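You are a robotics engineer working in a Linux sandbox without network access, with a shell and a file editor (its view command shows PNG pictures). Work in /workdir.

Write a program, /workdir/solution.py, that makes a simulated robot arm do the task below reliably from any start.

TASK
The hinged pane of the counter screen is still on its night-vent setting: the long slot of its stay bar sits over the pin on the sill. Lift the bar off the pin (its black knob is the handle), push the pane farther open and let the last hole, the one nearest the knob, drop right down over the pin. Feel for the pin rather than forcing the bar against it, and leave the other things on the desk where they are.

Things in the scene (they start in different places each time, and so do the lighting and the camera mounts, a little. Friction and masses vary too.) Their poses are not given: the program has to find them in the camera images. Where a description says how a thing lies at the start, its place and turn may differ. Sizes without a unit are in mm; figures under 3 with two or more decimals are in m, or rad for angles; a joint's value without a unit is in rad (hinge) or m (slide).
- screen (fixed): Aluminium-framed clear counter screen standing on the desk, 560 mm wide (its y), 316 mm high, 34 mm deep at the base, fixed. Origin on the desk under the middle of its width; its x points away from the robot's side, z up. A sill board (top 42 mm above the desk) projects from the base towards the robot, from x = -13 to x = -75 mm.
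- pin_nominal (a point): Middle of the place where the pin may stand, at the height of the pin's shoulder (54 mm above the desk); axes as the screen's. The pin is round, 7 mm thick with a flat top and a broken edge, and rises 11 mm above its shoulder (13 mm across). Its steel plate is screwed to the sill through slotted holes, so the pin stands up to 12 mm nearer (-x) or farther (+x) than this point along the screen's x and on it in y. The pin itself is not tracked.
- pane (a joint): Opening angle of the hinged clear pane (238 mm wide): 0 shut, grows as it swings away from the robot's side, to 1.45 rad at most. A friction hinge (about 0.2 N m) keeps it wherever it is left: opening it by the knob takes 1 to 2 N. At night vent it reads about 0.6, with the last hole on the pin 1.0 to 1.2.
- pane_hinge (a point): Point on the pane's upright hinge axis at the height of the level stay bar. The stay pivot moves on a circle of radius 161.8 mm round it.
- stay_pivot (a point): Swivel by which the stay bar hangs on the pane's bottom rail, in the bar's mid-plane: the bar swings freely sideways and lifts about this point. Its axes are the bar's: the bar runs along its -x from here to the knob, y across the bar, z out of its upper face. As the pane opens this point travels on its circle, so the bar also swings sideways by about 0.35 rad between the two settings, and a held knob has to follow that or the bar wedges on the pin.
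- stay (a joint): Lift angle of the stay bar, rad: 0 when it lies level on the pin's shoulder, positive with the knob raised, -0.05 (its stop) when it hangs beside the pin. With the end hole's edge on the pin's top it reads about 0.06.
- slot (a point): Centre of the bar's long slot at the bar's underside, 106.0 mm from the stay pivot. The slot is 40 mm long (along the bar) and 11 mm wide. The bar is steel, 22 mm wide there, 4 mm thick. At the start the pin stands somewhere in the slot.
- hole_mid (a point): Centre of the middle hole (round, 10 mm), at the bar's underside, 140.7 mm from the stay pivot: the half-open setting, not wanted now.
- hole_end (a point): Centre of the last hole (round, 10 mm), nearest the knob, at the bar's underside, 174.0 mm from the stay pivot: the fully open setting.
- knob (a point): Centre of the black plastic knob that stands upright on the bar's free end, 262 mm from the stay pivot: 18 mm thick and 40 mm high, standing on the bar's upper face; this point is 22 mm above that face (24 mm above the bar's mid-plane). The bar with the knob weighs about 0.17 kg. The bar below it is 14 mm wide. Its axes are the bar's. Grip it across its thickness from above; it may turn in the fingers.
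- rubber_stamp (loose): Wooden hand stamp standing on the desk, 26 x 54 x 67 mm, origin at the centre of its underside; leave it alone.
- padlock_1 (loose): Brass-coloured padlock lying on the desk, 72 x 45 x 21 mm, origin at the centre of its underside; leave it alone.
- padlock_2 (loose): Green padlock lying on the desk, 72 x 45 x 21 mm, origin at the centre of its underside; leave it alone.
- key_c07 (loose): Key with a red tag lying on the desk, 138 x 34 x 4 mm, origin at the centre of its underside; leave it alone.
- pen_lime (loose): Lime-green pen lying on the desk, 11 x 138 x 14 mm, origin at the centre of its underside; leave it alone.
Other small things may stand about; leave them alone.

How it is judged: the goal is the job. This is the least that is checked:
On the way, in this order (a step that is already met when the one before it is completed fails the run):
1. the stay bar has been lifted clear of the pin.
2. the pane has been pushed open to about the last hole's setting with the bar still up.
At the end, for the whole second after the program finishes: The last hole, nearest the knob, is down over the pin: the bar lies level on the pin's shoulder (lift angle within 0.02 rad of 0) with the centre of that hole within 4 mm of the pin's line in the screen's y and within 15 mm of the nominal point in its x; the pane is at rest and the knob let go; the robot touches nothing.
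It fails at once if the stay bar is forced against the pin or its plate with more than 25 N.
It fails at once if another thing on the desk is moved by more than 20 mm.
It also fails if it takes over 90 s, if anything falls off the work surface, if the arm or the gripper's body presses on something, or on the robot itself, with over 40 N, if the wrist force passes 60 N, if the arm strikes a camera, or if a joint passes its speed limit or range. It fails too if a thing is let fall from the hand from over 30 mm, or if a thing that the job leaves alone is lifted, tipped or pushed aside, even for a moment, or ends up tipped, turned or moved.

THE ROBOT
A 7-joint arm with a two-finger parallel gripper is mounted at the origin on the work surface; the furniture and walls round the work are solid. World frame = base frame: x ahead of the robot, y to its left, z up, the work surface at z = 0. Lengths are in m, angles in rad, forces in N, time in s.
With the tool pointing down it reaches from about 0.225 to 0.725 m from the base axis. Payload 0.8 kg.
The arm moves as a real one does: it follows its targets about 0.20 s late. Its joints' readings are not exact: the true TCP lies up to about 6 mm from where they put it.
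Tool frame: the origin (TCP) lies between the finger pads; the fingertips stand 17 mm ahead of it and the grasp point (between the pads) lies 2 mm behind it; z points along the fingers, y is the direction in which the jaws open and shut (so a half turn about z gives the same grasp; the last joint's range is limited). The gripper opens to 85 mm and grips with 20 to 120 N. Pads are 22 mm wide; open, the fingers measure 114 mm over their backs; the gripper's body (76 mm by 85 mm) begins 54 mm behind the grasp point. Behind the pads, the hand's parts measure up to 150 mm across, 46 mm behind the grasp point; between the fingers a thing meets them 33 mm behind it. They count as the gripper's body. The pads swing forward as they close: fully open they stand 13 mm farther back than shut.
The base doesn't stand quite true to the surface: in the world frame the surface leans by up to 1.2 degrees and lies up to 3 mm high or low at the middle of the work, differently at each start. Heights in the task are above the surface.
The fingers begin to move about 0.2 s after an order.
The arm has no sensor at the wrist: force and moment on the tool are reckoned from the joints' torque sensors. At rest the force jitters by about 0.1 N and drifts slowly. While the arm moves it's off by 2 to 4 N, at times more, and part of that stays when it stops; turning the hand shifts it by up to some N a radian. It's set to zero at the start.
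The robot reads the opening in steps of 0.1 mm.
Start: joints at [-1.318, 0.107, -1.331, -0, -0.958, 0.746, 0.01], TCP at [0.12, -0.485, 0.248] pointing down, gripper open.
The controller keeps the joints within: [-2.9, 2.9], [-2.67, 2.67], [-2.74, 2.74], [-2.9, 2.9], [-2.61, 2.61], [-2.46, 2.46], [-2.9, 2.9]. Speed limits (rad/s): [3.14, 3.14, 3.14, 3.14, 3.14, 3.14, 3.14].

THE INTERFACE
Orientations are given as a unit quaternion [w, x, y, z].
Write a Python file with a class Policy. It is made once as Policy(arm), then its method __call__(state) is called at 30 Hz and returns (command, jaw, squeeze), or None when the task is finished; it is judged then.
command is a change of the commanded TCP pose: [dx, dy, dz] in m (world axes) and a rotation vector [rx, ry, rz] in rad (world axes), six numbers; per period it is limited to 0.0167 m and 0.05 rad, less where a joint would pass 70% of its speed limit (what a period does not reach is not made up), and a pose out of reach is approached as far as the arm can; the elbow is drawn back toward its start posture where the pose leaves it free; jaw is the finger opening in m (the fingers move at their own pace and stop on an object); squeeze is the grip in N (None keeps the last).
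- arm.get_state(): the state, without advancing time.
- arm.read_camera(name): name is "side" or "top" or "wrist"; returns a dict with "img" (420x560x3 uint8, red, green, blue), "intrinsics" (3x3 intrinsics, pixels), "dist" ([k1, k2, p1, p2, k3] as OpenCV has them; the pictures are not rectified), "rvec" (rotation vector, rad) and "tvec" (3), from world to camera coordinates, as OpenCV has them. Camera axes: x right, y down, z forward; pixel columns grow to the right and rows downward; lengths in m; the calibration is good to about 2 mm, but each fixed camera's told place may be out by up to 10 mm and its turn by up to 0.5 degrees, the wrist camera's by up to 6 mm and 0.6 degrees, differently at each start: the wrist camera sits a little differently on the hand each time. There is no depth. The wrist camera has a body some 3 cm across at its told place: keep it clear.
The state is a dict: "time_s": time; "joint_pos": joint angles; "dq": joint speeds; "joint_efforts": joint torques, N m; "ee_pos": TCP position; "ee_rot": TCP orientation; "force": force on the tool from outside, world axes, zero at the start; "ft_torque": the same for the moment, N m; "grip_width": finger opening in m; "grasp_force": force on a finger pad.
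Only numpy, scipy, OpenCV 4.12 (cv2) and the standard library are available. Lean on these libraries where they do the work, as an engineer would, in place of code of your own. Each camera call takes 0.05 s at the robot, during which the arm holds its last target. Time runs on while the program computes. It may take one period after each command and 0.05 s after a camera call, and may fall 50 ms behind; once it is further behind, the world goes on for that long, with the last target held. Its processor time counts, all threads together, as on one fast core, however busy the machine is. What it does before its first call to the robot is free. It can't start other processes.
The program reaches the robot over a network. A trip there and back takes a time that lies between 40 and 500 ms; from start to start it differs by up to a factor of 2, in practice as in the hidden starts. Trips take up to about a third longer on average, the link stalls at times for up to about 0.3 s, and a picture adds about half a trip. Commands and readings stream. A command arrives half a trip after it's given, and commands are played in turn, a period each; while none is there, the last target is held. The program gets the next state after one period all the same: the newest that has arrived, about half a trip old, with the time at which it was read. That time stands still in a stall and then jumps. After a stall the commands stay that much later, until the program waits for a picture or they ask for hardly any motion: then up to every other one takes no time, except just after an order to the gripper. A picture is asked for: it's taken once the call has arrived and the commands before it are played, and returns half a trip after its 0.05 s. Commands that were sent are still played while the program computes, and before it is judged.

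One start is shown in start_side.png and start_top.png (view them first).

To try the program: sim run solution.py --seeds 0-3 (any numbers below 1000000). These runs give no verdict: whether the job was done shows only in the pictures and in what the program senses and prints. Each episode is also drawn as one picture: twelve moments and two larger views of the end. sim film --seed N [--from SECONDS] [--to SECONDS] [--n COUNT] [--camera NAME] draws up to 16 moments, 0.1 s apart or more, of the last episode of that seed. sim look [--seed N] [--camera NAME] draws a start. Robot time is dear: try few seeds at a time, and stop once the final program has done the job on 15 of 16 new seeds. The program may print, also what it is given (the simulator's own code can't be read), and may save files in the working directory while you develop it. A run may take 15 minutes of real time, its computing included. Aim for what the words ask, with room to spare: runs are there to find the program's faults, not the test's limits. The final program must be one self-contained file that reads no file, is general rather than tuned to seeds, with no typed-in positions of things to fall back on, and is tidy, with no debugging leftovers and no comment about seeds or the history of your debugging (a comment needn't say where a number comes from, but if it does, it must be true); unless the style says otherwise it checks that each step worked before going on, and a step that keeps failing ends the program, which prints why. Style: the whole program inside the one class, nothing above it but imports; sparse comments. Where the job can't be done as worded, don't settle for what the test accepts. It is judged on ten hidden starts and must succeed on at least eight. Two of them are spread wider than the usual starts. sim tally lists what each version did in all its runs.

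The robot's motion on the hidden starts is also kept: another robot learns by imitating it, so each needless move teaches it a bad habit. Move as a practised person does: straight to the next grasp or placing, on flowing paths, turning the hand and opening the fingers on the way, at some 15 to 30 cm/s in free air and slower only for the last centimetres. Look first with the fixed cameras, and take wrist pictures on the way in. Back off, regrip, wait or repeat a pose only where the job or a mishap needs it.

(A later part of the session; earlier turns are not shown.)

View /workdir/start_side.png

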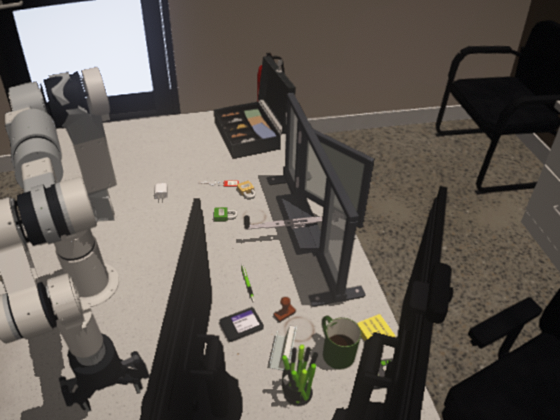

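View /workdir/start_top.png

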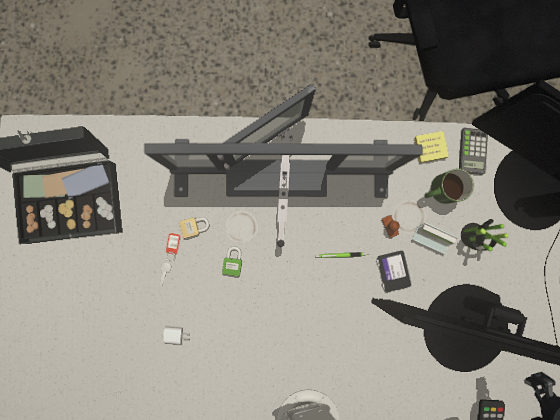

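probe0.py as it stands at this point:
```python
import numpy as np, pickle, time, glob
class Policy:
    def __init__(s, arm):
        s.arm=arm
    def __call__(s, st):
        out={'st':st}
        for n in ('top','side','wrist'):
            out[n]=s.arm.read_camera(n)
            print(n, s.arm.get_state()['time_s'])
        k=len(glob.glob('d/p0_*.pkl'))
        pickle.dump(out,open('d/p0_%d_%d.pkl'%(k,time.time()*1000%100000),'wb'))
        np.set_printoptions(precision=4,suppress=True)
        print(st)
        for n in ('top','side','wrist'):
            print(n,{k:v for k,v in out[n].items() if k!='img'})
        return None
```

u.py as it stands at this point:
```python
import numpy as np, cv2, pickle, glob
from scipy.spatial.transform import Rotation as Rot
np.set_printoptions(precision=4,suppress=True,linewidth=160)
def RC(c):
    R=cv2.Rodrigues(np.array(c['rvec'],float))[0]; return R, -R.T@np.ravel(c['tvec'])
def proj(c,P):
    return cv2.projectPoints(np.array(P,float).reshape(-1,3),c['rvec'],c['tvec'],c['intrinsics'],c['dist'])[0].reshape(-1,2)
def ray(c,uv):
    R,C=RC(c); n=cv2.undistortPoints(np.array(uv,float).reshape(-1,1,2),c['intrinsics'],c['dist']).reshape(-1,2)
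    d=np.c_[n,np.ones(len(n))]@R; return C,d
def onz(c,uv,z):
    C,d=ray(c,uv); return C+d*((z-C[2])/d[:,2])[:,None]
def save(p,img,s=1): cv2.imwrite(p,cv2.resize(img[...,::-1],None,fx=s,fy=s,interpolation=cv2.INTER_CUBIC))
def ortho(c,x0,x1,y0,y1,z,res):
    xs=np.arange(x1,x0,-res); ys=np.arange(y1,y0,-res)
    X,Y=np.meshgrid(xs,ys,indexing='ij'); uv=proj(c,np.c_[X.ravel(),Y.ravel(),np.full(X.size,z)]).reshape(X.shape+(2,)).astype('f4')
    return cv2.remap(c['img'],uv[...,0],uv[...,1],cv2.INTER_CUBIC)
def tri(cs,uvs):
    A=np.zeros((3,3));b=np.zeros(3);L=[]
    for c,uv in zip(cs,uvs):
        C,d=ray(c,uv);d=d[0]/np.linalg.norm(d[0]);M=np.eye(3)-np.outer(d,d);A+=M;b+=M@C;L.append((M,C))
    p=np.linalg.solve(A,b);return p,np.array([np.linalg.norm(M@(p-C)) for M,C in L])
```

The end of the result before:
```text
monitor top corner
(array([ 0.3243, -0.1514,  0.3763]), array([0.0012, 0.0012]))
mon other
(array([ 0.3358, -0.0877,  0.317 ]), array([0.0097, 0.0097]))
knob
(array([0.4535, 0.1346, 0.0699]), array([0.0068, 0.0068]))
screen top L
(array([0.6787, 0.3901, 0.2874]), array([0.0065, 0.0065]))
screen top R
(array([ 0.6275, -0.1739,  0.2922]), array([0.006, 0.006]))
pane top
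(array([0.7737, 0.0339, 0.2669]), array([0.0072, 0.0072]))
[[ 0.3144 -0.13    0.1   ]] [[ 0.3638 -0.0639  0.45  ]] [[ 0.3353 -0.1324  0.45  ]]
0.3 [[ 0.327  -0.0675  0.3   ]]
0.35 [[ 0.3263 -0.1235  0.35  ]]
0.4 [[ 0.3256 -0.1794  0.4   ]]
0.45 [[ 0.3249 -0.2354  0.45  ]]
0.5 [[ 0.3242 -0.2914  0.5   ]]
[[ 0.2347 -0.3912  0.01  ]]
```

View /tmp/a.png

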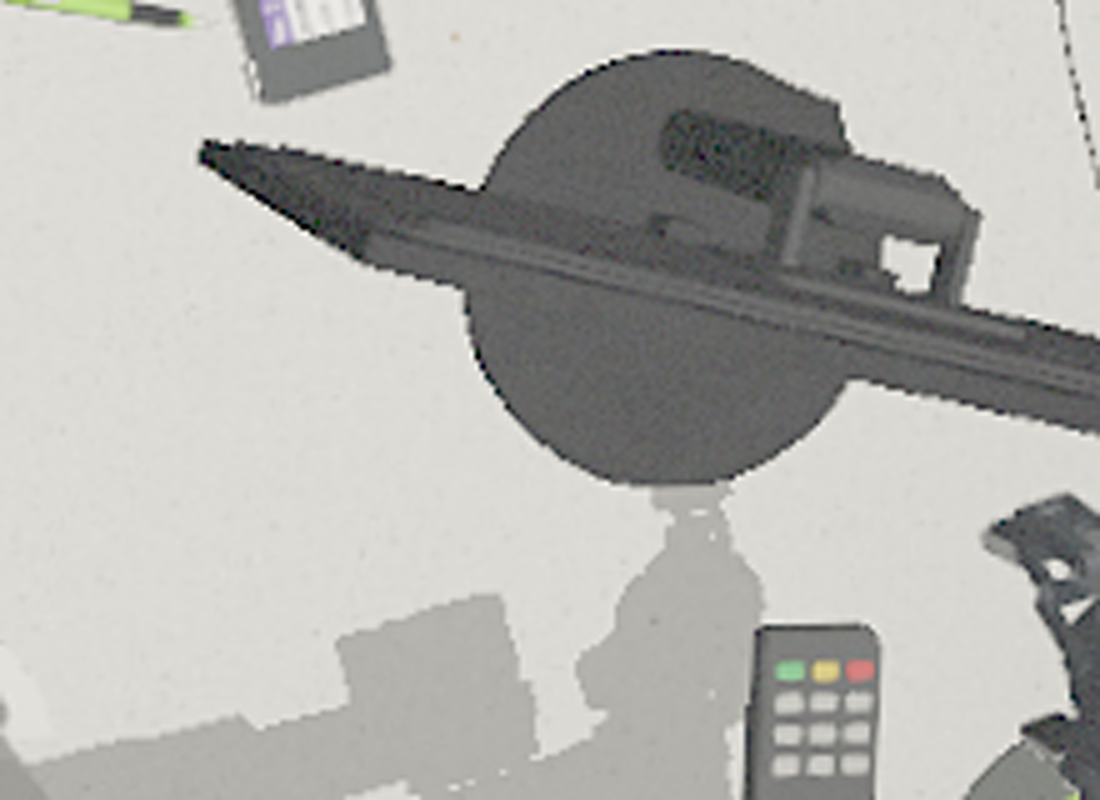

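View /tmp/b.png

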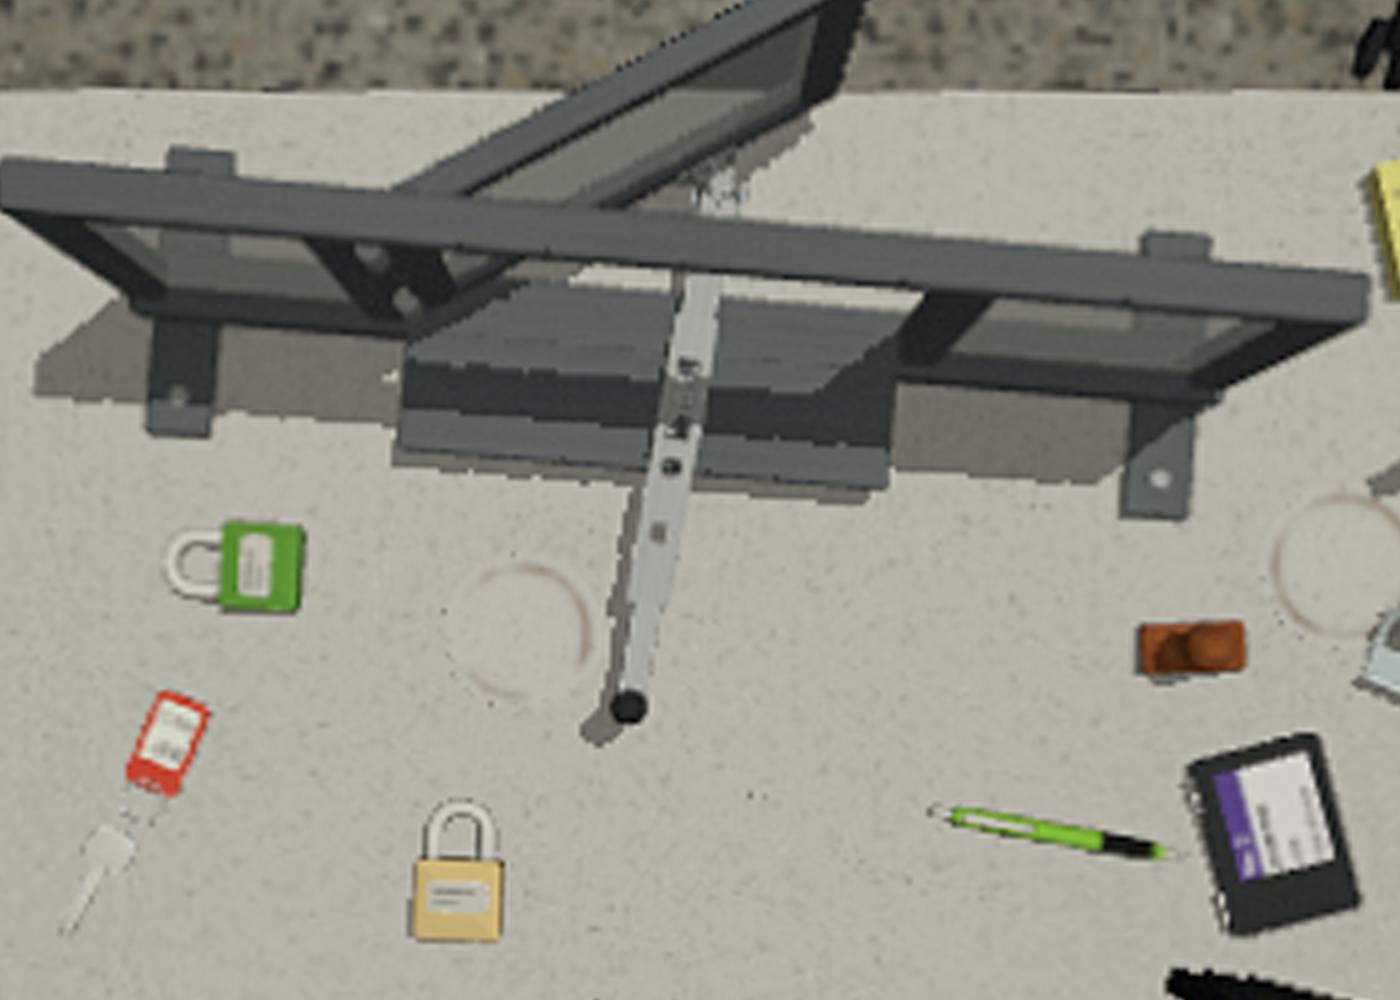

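```bash
cd /workdir; sim run probe0.py --seeds 2-5 | grep -E "seed|top [0-9]"; python3 -c "
from u import *
ims=[];im2=[]
for f in sorted(glob.glob('d/p0*')):
    d=pickle.load(open(f,'rb'));T=d['top']
    ims.append(T['img'][60:340,110:470])
    im2.append(ortho(d['side'],0.15,0.45,-0.7,-0.0,0.38,0.001))
save('/tmp/a.png',np.vstack([np.hstack(ims[:3]),np.hstack(ims[3:6])]),1.8)
save('/tmp/b.png',np.vstack([np.hstack(im2[i:i+2]) for i in (0,2,4)]),1)
"
```

View /tmp/a.png

View /tmp/b.png

```text
seed 2: ran (2.95 s)
    top 0.3833
seed 3: ran (3.08 s)
    top 0.4083
seed 4: ran (3.05 s)
    top 0.4
seed 5: ran (3.51 s)
    top 0.5
```

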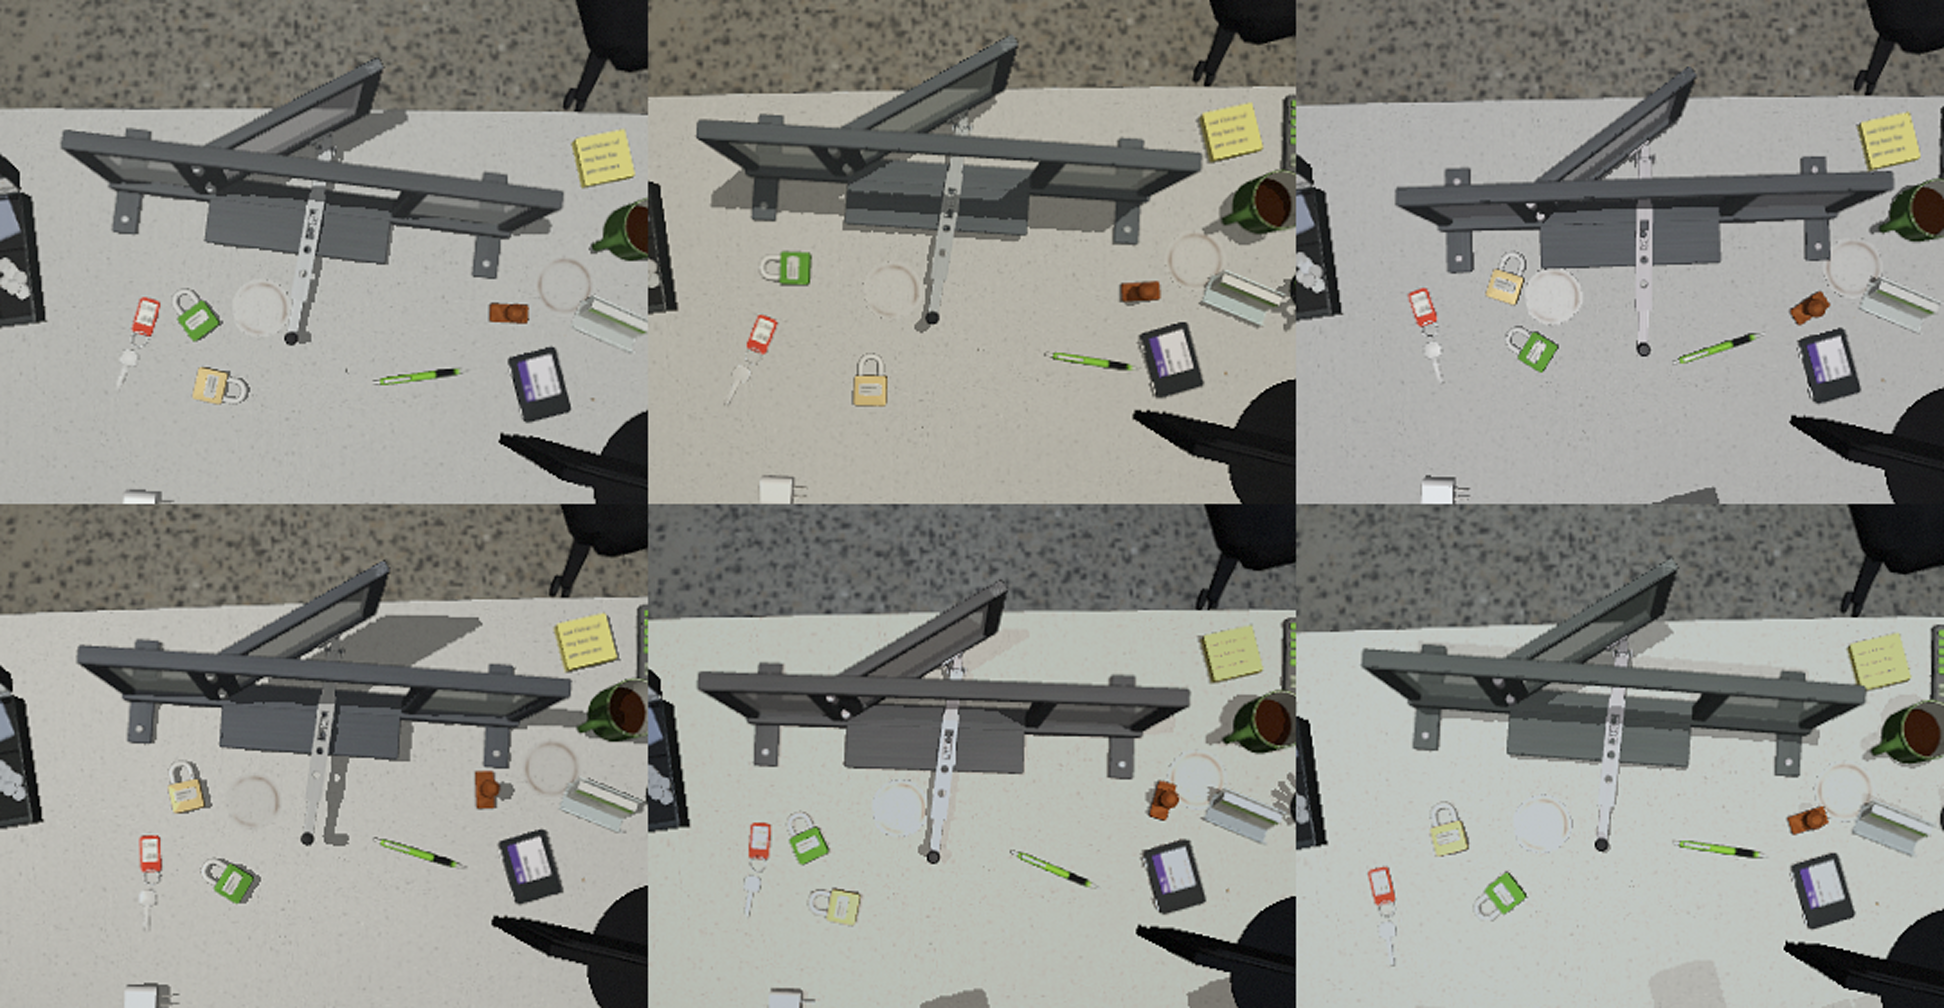

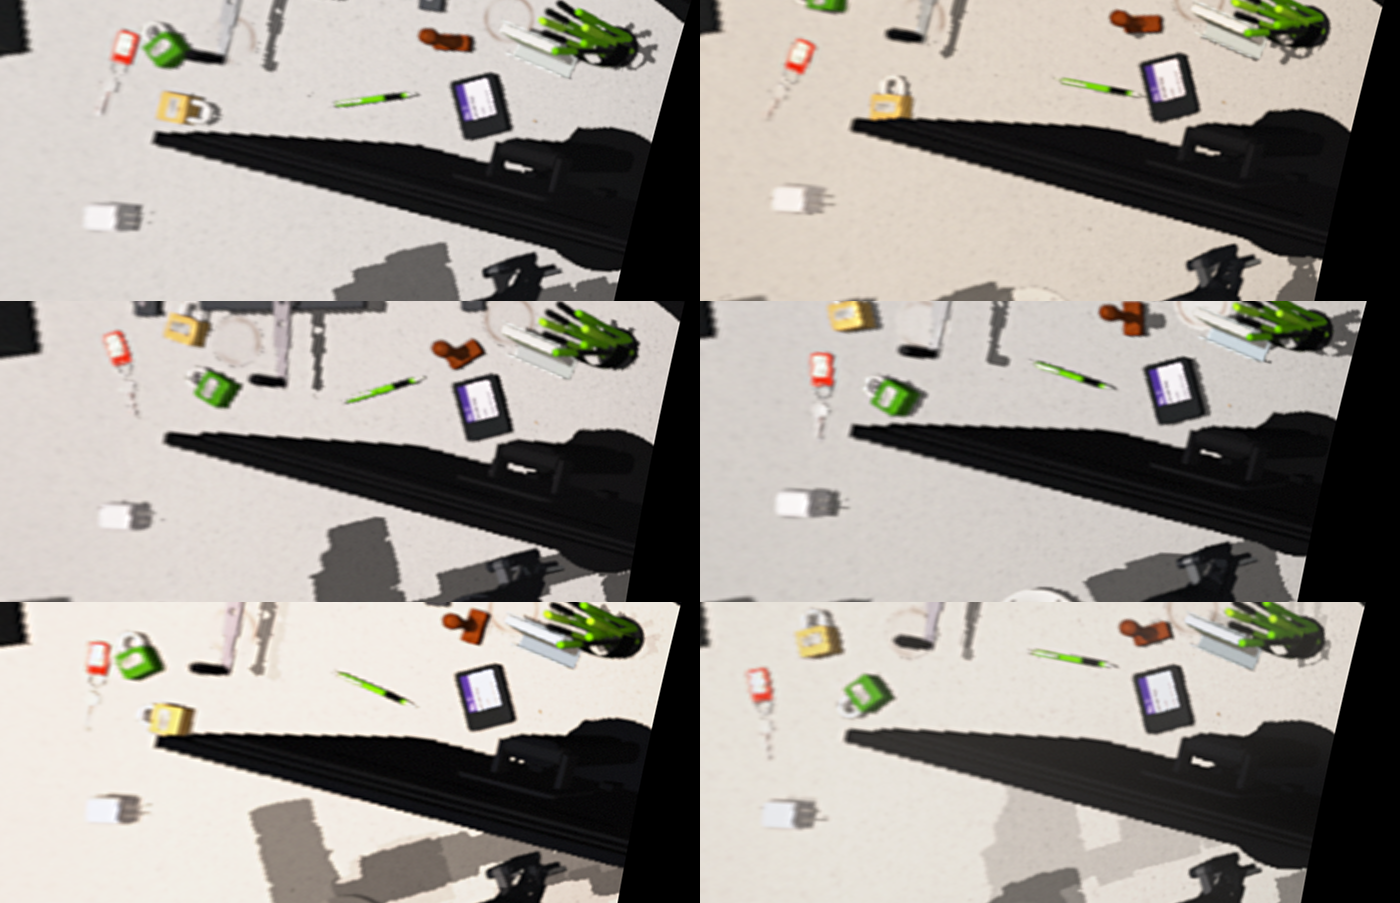

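```bash
cd /workdir; cat > t1.py <<'E'
from u import *
from scipy.optimize import minimize, differential_evolution
from scipy.ndimage import map_coordinates as mc
def edges():
    P=[];N=[]
    def seg(a,b,z,n,k):
        for t in np.linspace(0.08,.92,k): P.append([*(np.array(a)+t*(np.array(b)-a)),z]);N.append([*n,0])
    seg((-.075,-.12),(-.075,.12),.042,(-1,0),16)
    for s in(-1,1):
        seg((-.075,s*.122),(-.02,s*.122),.042,(0,s),6)
        seg((-.011,s*.28),(.011,s*.28),.316,(0,s),4)
    seg((.011,-.28),(.011,.28),.316,(1,0),30)
    return np.array(P),np.array(N)
P,N=edges()
def W(p,Q):
    return Q@Rot.from_euler('z',p[2]).as_matrix().T+[p[0],p[1],0]
ims=[]
for f in sorted(glob.glob('d/p0*')):
    T=pickle.load(open(f,'rb'))['top'];g=np.log(cv2.GaussianBlur(T['img'].mean(2),(0,0),.7)+5)
    def cost(p):
        a=mc(g,proj(T,W(p,P+N*.003)).T[::-1],order=1);b=mc(g,proj(T,W(p,P-N*.003)).T[::-1],order=1)
        return -np.clip(a-b,-.7,.7).mean()
    r=differential_evolution(cost,[(.55,.72),(0.0,.2),(-.25,.25)],seed=0,popsize=30,tol=1e-3);p=r.x;print(p,r.fun)
    row=[]
    for z in (.008,.042,.316):
        xs=np.arange(.2,-.25,-.001);ys=np.arange(.3,-.3,-.001);X,Y=np.meshgrid(xs,ys,indexing='ij')
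        uv=proj(T,W(p,np.c_[X.ravel(),Y.ravel(),np.full(X.size,z)])).reshape(X.shape+(2,)).astype('f4')
        row.append(cv2.remap(T['img'],uv[...,0],uv[...,1],cv2.INTER_CUBIC))
    ims.append(row)
m=np.mean(ims,0).astype('u1')
def grid(im):
    im=cv2.resize(im,None,fx=2.5,fy=2.5,interpolation=cv2.INTER_CUBIC)
    for x in range(-250,201,50): cv2.line(im,(0,int((200-x+.5)*2.5)),(1500,int((200-x+.5)*2.5)),(255,0,0),1);cv2.putText(im,str(x),(0,int((200-x)*2.5)),0,.5,(255,0,0))
    for y in range(-300,301,50): cv2.line(im,(int((300-y+.5)*2.5),0),(int((300-y+.5)*2.5),1500),(255,0,0),1);cv2.putText(im,str(y),(int((300-y)*2.5),12),0,.5,(255,0,0))
    return im
save('/tmp/a.png',np.vstack([grid(m[0])[:800],grid(m[1])[400:]]));save('/tmp/b.png',grid(m[2]))
E
python3 t1.py
```

View /tmp/a.png

View /tmp/b.png

```text
[ 0.645   0.1171 -0.1227] -0.33471793030269636
[ 0.6361  0.1261 -0.0303] -0.2105371364099045
[0.6016 0.0631 0.0172] -0.34049817394638593
[ 0.6337  0.0769 -0.1009] -0.384024374531762
[ 0.615   0.1272 -0.0606] -0.4129594142067129
[ 0.6429  0.0954 -0.1084] -0.2602461884983506
```

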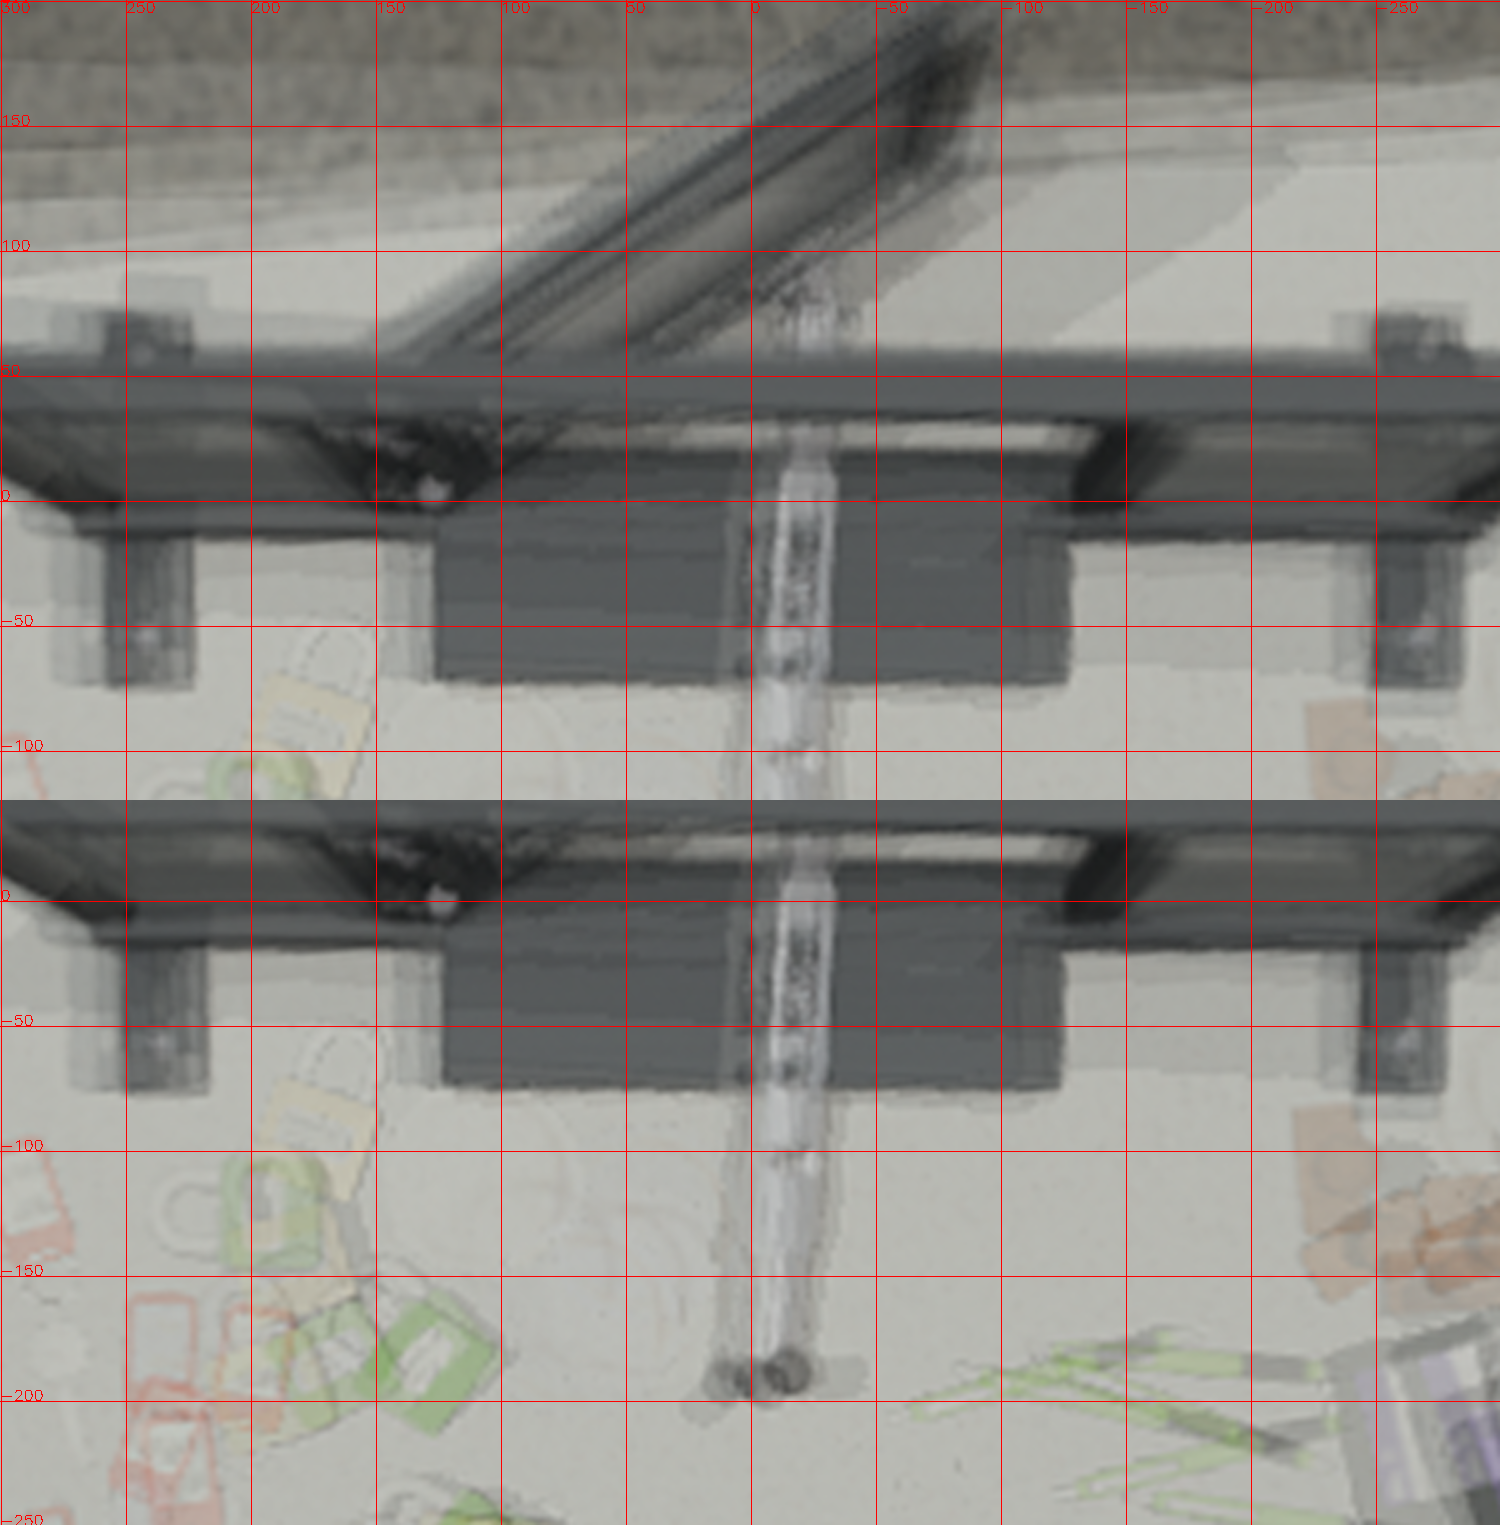

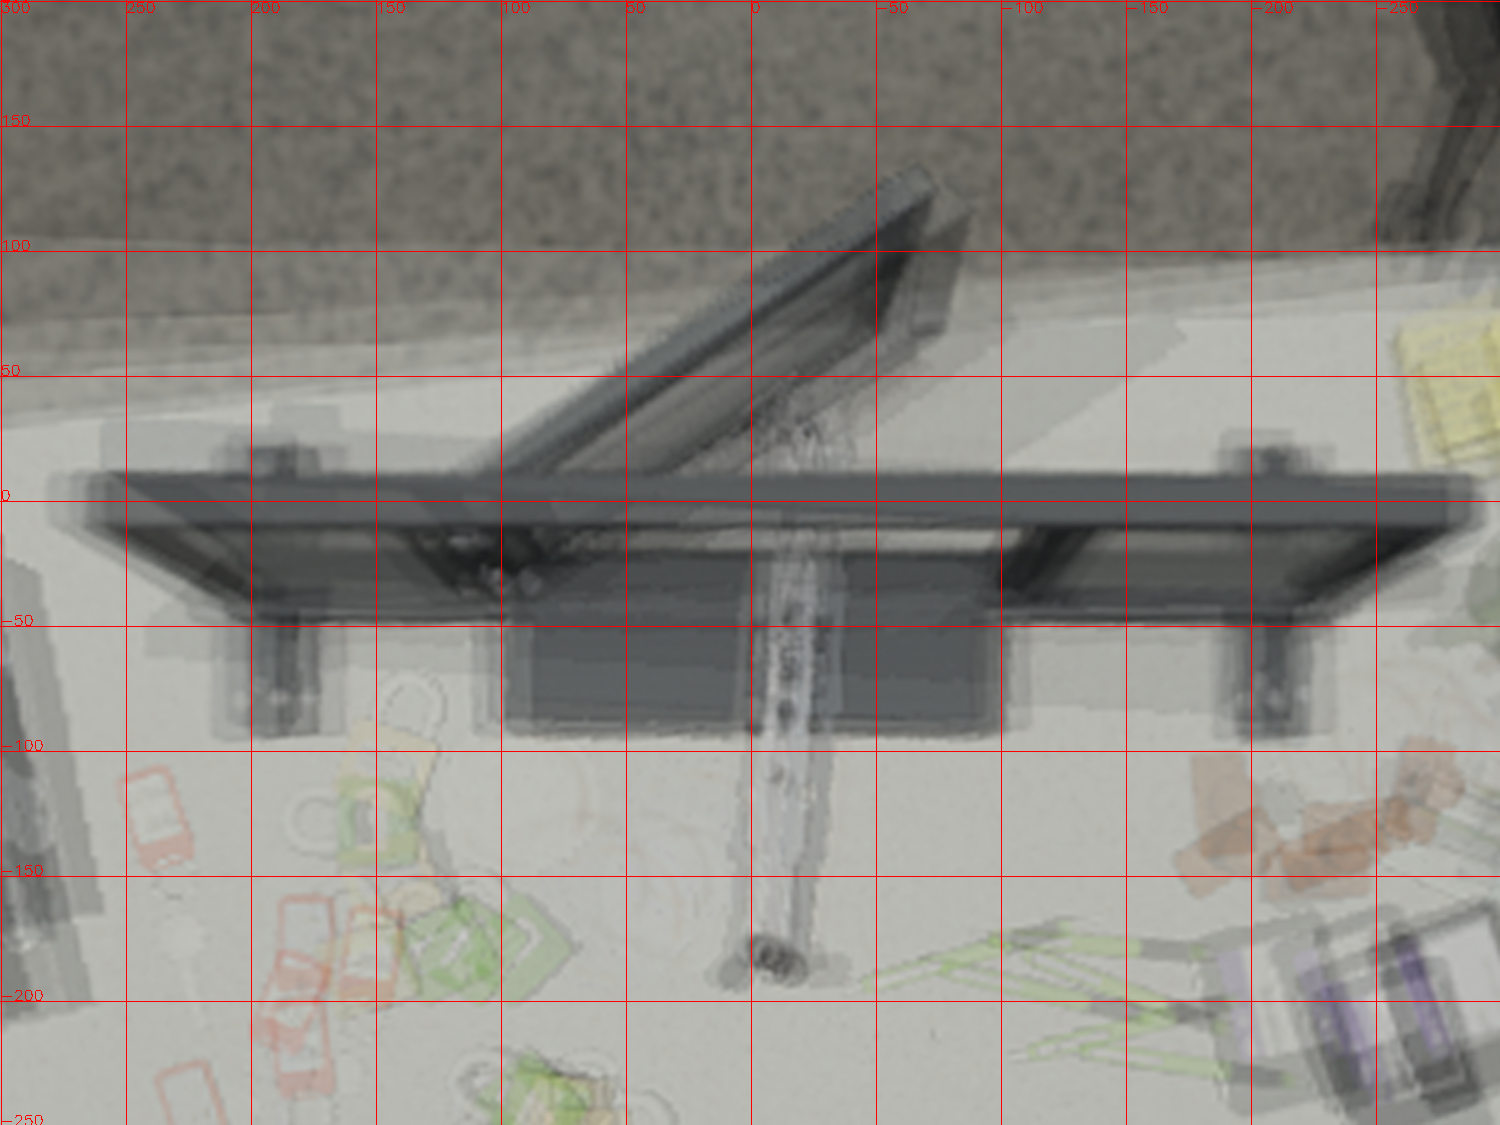

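```bash
cd /workdir; python3 - <<'E'
s=open('t1.py').read()
s=s.replace("""        seg((-.075,s*.122),(-.02,s*.122),.042,(0,s),6)
""","""        seg((-.075,s*.267),(-.02,s*.267),.006,(0,s),6)
        seg((-.075,s*.233),(-.02,s*.233),.006,(0,-s),6)
        seg((-.075,s*.233),(-.075,s*.267),.006,(-1,0),4)
""").replace("popsize=30","popsize=60")
open('t1.py','w').write(s)
E
python3 t1.py
```

View /tmp/a.png

```text
[ 0.6436  0.1069 -0.1241] -0.34818653993583265
[ 0.6405  0.1145 -0.0742] -0.19811064907173243
[0.602  0.0505 0.0149] -0.32190288092032476
[ 0.6341  0.0769 -0.0999] -0.382629303078576
[ 0.6141  0.1159 -0.0612] -0.4292068063114534
[ 0.6408  0.08   -0.1095] -0.2823699870751886
```

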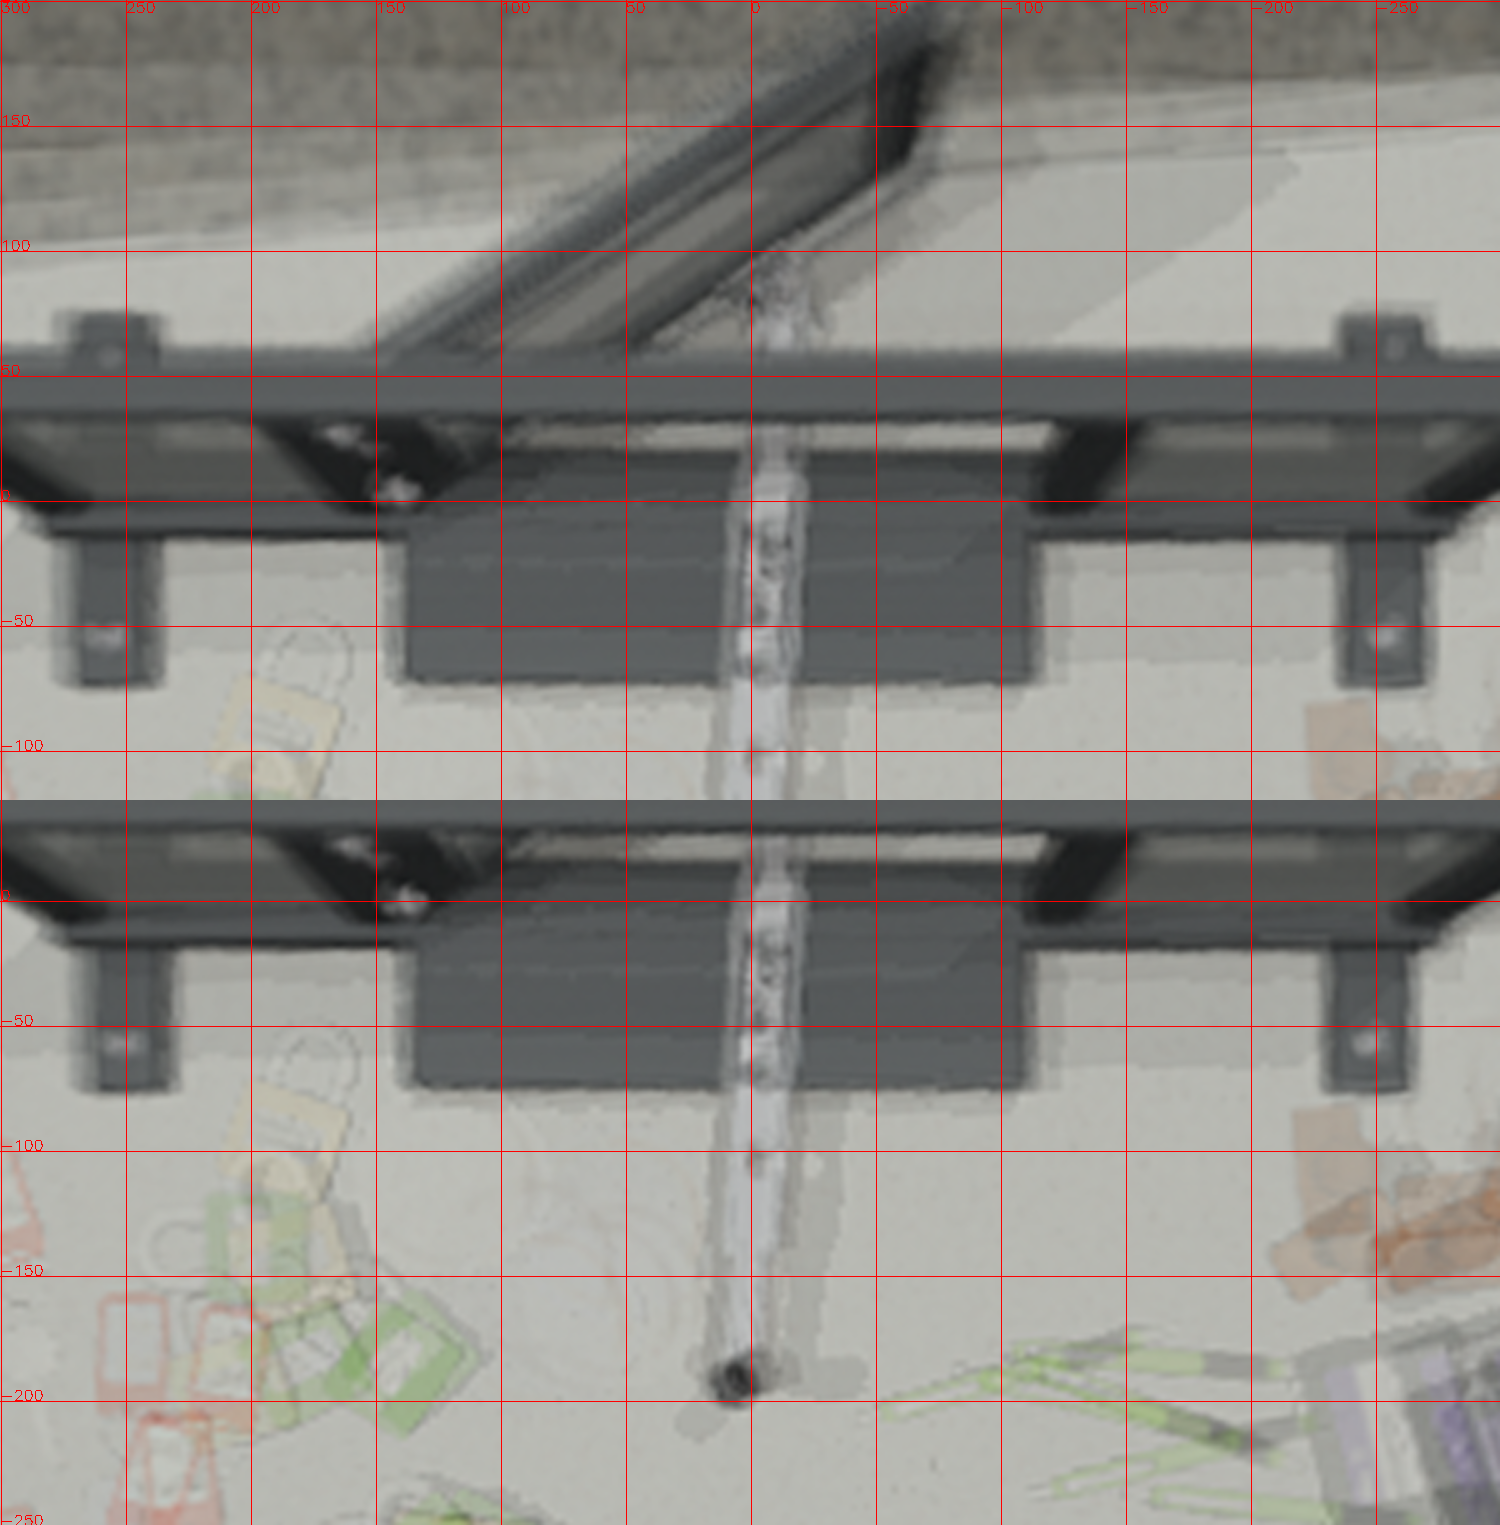

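```bash
cd /workdir; cat > t2.py <<'E'
from u import *
from scipy.interpolate import BPoly
a,b=np.array([.322,-.135]),np.array([.205,-.64])
def clear(P):
    t=np.clip((P[...,:2]-a)@(b-a)/((b-a)@(b-a)),0,1);dxy=np.linalg.norm(P[...,:2]-(a+t[...,None]*(b-a)),axis=-1)
    return np.hypot(np.maximum(dxy-.012,0),np.maximum(P[...,2]-.39,0))
S=np.array([.12,-.48,.243])
H=[(0,.035,-.005,.018),(0,-.035,-.005,.018),(0,.05,.05,.03),(0,-.05,.05,.03),(0,0,.09,.05),(0,0,.15,.05),(.08,0,.126,.025)]
for V in ([.46,.1,.18],[.40,0.0,.18],[.5,.2,.18]):
  V=np.array(V)
  for c1,c2 in [((.13,-.33,.47),(.22,.0,.50)),((.13,-.33,.42),(.2,.0,.45)),((.14,-.28,.42),(.2,.03,.42)),((.13,-.36,.5),(.25,-.02,.52))]:
    u=np.linspace(0,1,200);P=BPoly(np.array([S,c1,c2,V])[:,None],[0,1])(u)
    s=np.r_[0,np.cumsum(np.linalg.norm(np.diff(P,axis=0),axis=1))];yaw=-1.33+1.25*s/s[-1]
    cl=[]
    for x,y,z,r in H:
        cl.append((clear(P+np.c_[x*np.cos(yaw)-y*np.sin(yaw),x*np.sin(yaw)+y*np.cos(yaw),z+0*yaw])-r).min())
    print(V,c1,c2,'len %.2f rmin %.3f zmax %.3f'%(s[-1],np.hypot(*P.T[:2]).min(),P[:,2].max()),np.array(cl).round(3))
E
python3 t2.py
```

```text
[0.46 0.1  0.18] (0.13, -0.33, 0.47) (0.22, 0.0, 0.5) len 0.85 rmin 0.260 zmax 0.417 [0.053 0.055 0.032 0.046 0.057 0.057 0.045]
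[0.46 0.1  0.18] (0.13, -0.33, 0.42) (0.2, 0.0, 0.45) len 0.81 rmin 0.252 zmax 0.379 [0.058 0.062 0.032 0.046 0.052 0.057 0.046]
[0.46 0.1  0.18] (0.14, -0.28, 0.42) (0.2, 0.03, 0.42) len 0.80 rmin 0.242 zmax 0.369 [0.058 0.075 0.032 0.059 0.057 0.057 0.045]
[0.46 0.1  0.18] (0.13, -0.36, 0.5) (0.25, -0.02, 0.52) len 0.86 rmin 0.279 zmax 0.436 [0.04  0.035 0.032 0.035 0.057 0.057 0.045]
[0.4  0.   0.18] (0.13, -0.33, 0.47) (0.22, 0.0, 0.5) len 0.76 rmin 0.259 zmax 0.417 [0.055 0.043 0.032 0.023 0.044 0.057 0.045]
[0.4  0.   0.18] (0.13, -0.33, 0.42) (0.2, 0.0, 0.45) len 0.72 rmin 0.252 zmax 0.379 [0.058 0.048 0.032 0.026 0.037 0.057 0.045]
[0.4  0.   0.18] (0.14, -0.28, 0.42) (0.2, 0.03, 0.42) len 0.72 rmin 0.241 zmax 0.369 [0.058 0.061 0.032 0.039 0.049 0.057 0.045]
[0.4  0.   0.18] (0.13, -0.36, 0.5) (0.25, -0.02, 0.52) len 0.78 rmin 0.279 zmax 0.436 [0.039 0.026 0.032 0.008 0.038 0.057 0.044]
[0.5  0.2  0.18] (0.13, -0.33, 0.47) (0.22, 0.0, 0.5) len 0.93 rmin 0.257 zmax 0.417 [0.054 0.064 0.032 0.065 0.057 0.057 0.046]
[0.5  0.2  0.18] (0.13, -0.33, 0.42) (0.2, 0.0, 0.45) len 0.89 rmin 0.250 zmax 0.379 [0.058 0.071 0.032 0.06  0.057 0.057 0.046]
[0.5  0.2  0.18] (0.14, -0.28, 0.42) (0.2, 0.03, 0.42) len 0.89 rmin 0.240 zmax 0.369 [0.058 0.083 0.032 0.071 0.057 0.057 0.046]
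[0.5  0.2  0.18] (0.13, -0.36, 0.5) (0.25, -0.02, 0.52) len 0.95 rmin 0.277 zmax 0.436 [0.043 0.046 0.032 0.057 0.057 0.057 0.045]
```

```bash
cd /workdir; cat > base.py <<'E'
import cv2
import numpy as np
from scipy.interpolate import BPoly
from scipy.spatial.transform import Rotation, Slerp


class Policy:
    DT = 1 / 30
    # Outline of the screen in its own frame: height, x range, y range, outward normal.
    OUTLINE = [
        (0.042, -0.075, -0.075, -0.105, 0.130, -1, 0),
        (0.042, -0.072, -0.022, 0.135, 0.135, 0, 1),
        (0.042, -0.072, -0.022, -0.110, -0.110, 0, -1),
        (0.006, -0.072, -0.022, 0.269, 0.269, 0, 1),
        (0.006, -0.072, -0.022, 0.235, 0.235, 0, -1),
        (0.006, -0.072, -0.022, -0.235, -0.235, 0, 1),
        (0.006, -0.072, -0.022, -0.269, -0.269, 0, -1),
        (0.006, -0.075, -0.075, 0.237, 0.267, -1, 0),
        (0.006, -0.075, -0.075, -0.267, -0.237, -1, 0),
        (0.030, -0.017, -0.017, 0.145, 0.225, -1, 0),
        (0.030, -0.017, -0.017, -0.225, -0.120, -1, 0),
    ]

    def __init__(self, arm):
        self.arm = arm
        self.jaw, self.squeeze = 0.085, 20.0
        self.script = self.run()

    def __call__(self, state):
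        self.state = state
        return next(self.script, None)

    @staticmethod
    def turn(a):
        return np.array([[np.cos(a), -np.sin(a)], [np.sin(a), np.cos(a)]])

    def picture(self, name):
        return self.prep(self.arm.read_camera(name))

    def prep(self, shot):
        K = np.asarray(shot["intrinsics"], float)
        R = cv2.Rodrigues(np.asarray(shot["rvec"], float))[0]
        grey = cv2.cvtColor(shot["img"], cv2.COLOR_RGB2GRAY).astype(np.float32)
        grey = cv2.undistort(grey, K, np.asarray(shot["dist"], float))
        return dict(log=np.log(grey + 8), K=K, R=R, C=-R.T @ np.ravel(shot["tvec"]))

    def plan_view(self, cam, centre, yaw, z, half, res):
        """Log brightness on a level plane; rows run along the turned x, columns along y."""
        n = np.round(np.array(half) / res).astype(int)
        ex, ey = np.vstack([self.turn(yaw), [0, 0]]).T * res
        corner = np.r_[centre, z] - n[0] * ex - n[1] * ey
        H = cam["K"] @ cam["R"] @ np.c_[ey, ex, corner - cam["C"]]
        return cv2.warpPerspective(cam["log"], H, (2 * n[1] + 1, 2 * n[0] + 1),
                                   flags=cv2.INTER_LINEAR | cv2.WARP_INVERSE_MAP,
                                   borderMode=cv2.BORDER_REPLICATE)

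    def match_outline(self, cam, centre, yaws, span, res):
        n = np.round(np.array(span) / res).astype(int)
        pad = np.round(np.array([0.09, 0.29]) / res).astype(int)
        gap = max(1, round(0.003 / res))
        best = (-np.inf,)
        for yaw in yaws:
            views = {z: self.plan_view(cam, centre, yaw, z, (n + pad) * res, res)
                     for z in {e[0] for e in self.OUTLINE}}
            score = weight = 0
            for z, x0, x1, y0, y1, nx, ny in self.OUTLINE:
                r0, r1 = pad[0] + np.round(np.array([x0, x1]) / res).astype(int)
                c0, c1 = pad[1] + np.round(np.array([y0, y1]) / res).astype(int)
                outer, inner = (views[z][r0 + k * nx:r1 + k * nx + 2 * n[0] + 1,
                                         c0 + k * ny:c1 + k * ny + 2 * n[1] + 1] for k in (gap, -gap))
                step = cv2.blur(np.clip(outer - inner, -0.5, 0.5), (c1 - c0 + 1, r1 - r0 + 1), anchor=(0, 0))
                w = np.sqrt(x1 - x0 + y1 - y0)
                score, weight = score + w * step[:2 * n[0] + 1, :2 * n[1] + 1], weight + w
            at = np.unravel_index(score.argmax(), score.shape)
            if score[at] / weight > best[0]:
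                best = (score[at] / weight, centre + self.turn(yaw) @ ((at - n) * res), yaw)
        return best

    def find_screen(self, cam):
        _, xy, yaw = self.match_outline(cam, np.array([0.6, 0.0]), np.arange(-0.6, 0.61, 0.025), (0.25, 0.35), 0.004)
        return self.match_outline(cam, xy, yaw + np.arange(-0.024, 0.025, 0.004), (0.01, 0.01), 0.001)

    def find_knob(self, cam, centre, yaw, z, half, res=0.001):
        view = self.plan_view(cam, centre, yaw, z, np.array(half) + 0.016, res)
        m = round(0.016 / res)
        r = np.hypot(*np.mgrid[-m:m + 1, -m:m + 1]) * res
        disc, ring = r < 0.008, (r > 0.011) & (r < 0.016)
        kernel = (ring / ring.sum() - disc / disc.sum()).astype(np.float32)
        score = cv2.matchTemplate(view, kernel, cv2.TM_CCORR)
        at = np.array(np.unravel_index(score.argmax(), score.shape))
        return score.max(), centre + self.turn(yaw) @ ((at - (np.array(score.shape) - 1) / 2) * res)

    @staticmethod
    def hand(yaw, tilt=0.0):
        """Fingers down, camera ahead along yaw; positive tilt leans the wrist forward."""
        return Rotation.from_euler("ZYX", [yaw, tilt, np.pi])

    def step(self, pos=None, rot=None):
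        command = np.zeros(6)
        if pos is not None:
            command[:3], self.pos = pos - self.pos, np.array(pos)
        if rot is not None:
            command[3:], self.rot = (rot * self.rot.inv()).as_rotvec(), rot
        return command, self.jaw, self.squeeze

    def wait(self, seconds):
        for _ in range(round(seconds / self.DT)):
            yield self.step()

    def timing(self, length, speed, ramp):
        """Share of the path done after each period: steady speed between smooth ramps."""
        cruise = max(round(length / speed / self.DT), 1)
        v = np.convolve(np.ones(cruise), np.hanning(round(ramp / self.DT) + 2)[1:-1])
        return np.cumsum(v) / v.sum()

    def glide(self, points, rot, speed, ramp=0.5):
        """Follow the Bezier curve from the present target through the given control points."""
        curve = BPoly(np.array([self.pos, *points])[:, None], [0, 1])
        u = np.linspace(0, 1, 200)
        arc = np.r_[0, np.cumsum(np.linalg.norm(np.diff(curve(u), axis=0), axis=1) + 1e-12)]
        turning = Slerp([0, 1], Rotation.concatenate([self.rot, rot]))
        length = max(arc[-1], speed * (rot * self.rot.inv()).magnitude() / 1.0)
        for s in np.minimum(self.timing(length, speed, ramp), 1):
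            yield self.step(curve(np.interp(s * arc[-1], arc, u)), turning(s))
E
cat > t3.py <<'E'
from u import *
from base import Policy
import time
p=Policy.__new__(Policy)
for f in sorted(glob.glob('d/p0*')):
    t=time.process_time();cam=p.prep(pickle.load(open(f,'rb'))['top']);s,xy,yaw=p.find_screen(cam)
    k,kn=p.find_knob(cam,xy+p.turn(yaw)@[-.19,0],yaw,.09,(.05,.05));print(s,xy,yaw,k,kn,p.turn(-yaw)@(kn-xy),time.process_time()-t)
E
python3 t3.py
```

```text
0.3536922936928781 [0.6427 0.1075] -0.12499999999999956 1.1961923 [0.455  0.1372] [-0.19   0.006] 0.1589912550000001
0.4058831158484651 [0.6374 0.1115] -0.08299999999999952 1.2519476 [0.4478 0.1353] [-0.191  0.008] 0.15709086000000005
0.4012581676234718 [0.6048 0.0501] 0.021000000000000577 1.0014732 [0.4158 0.0472] [-0.189  0.001] 0.1507982750000001
0.36591775197395526 [0.634 0.078] -0.09999999999999953 1.2836281 [0.4437 0.1051] [-0.192  0.008] 0.140363405
0.45665961286899653 [0.6137 0.1135] -0.05799999999999949 1.1186883 [0.4214 0.1316] [-0.193  0.007] 0.13909015499999988
0.4566169482453511 [0.6384 0.0826] -0.11199999999999953 1.3100023 [0.4535 0.1023] [-0.186 -0.001] 0.14818658299999998
```

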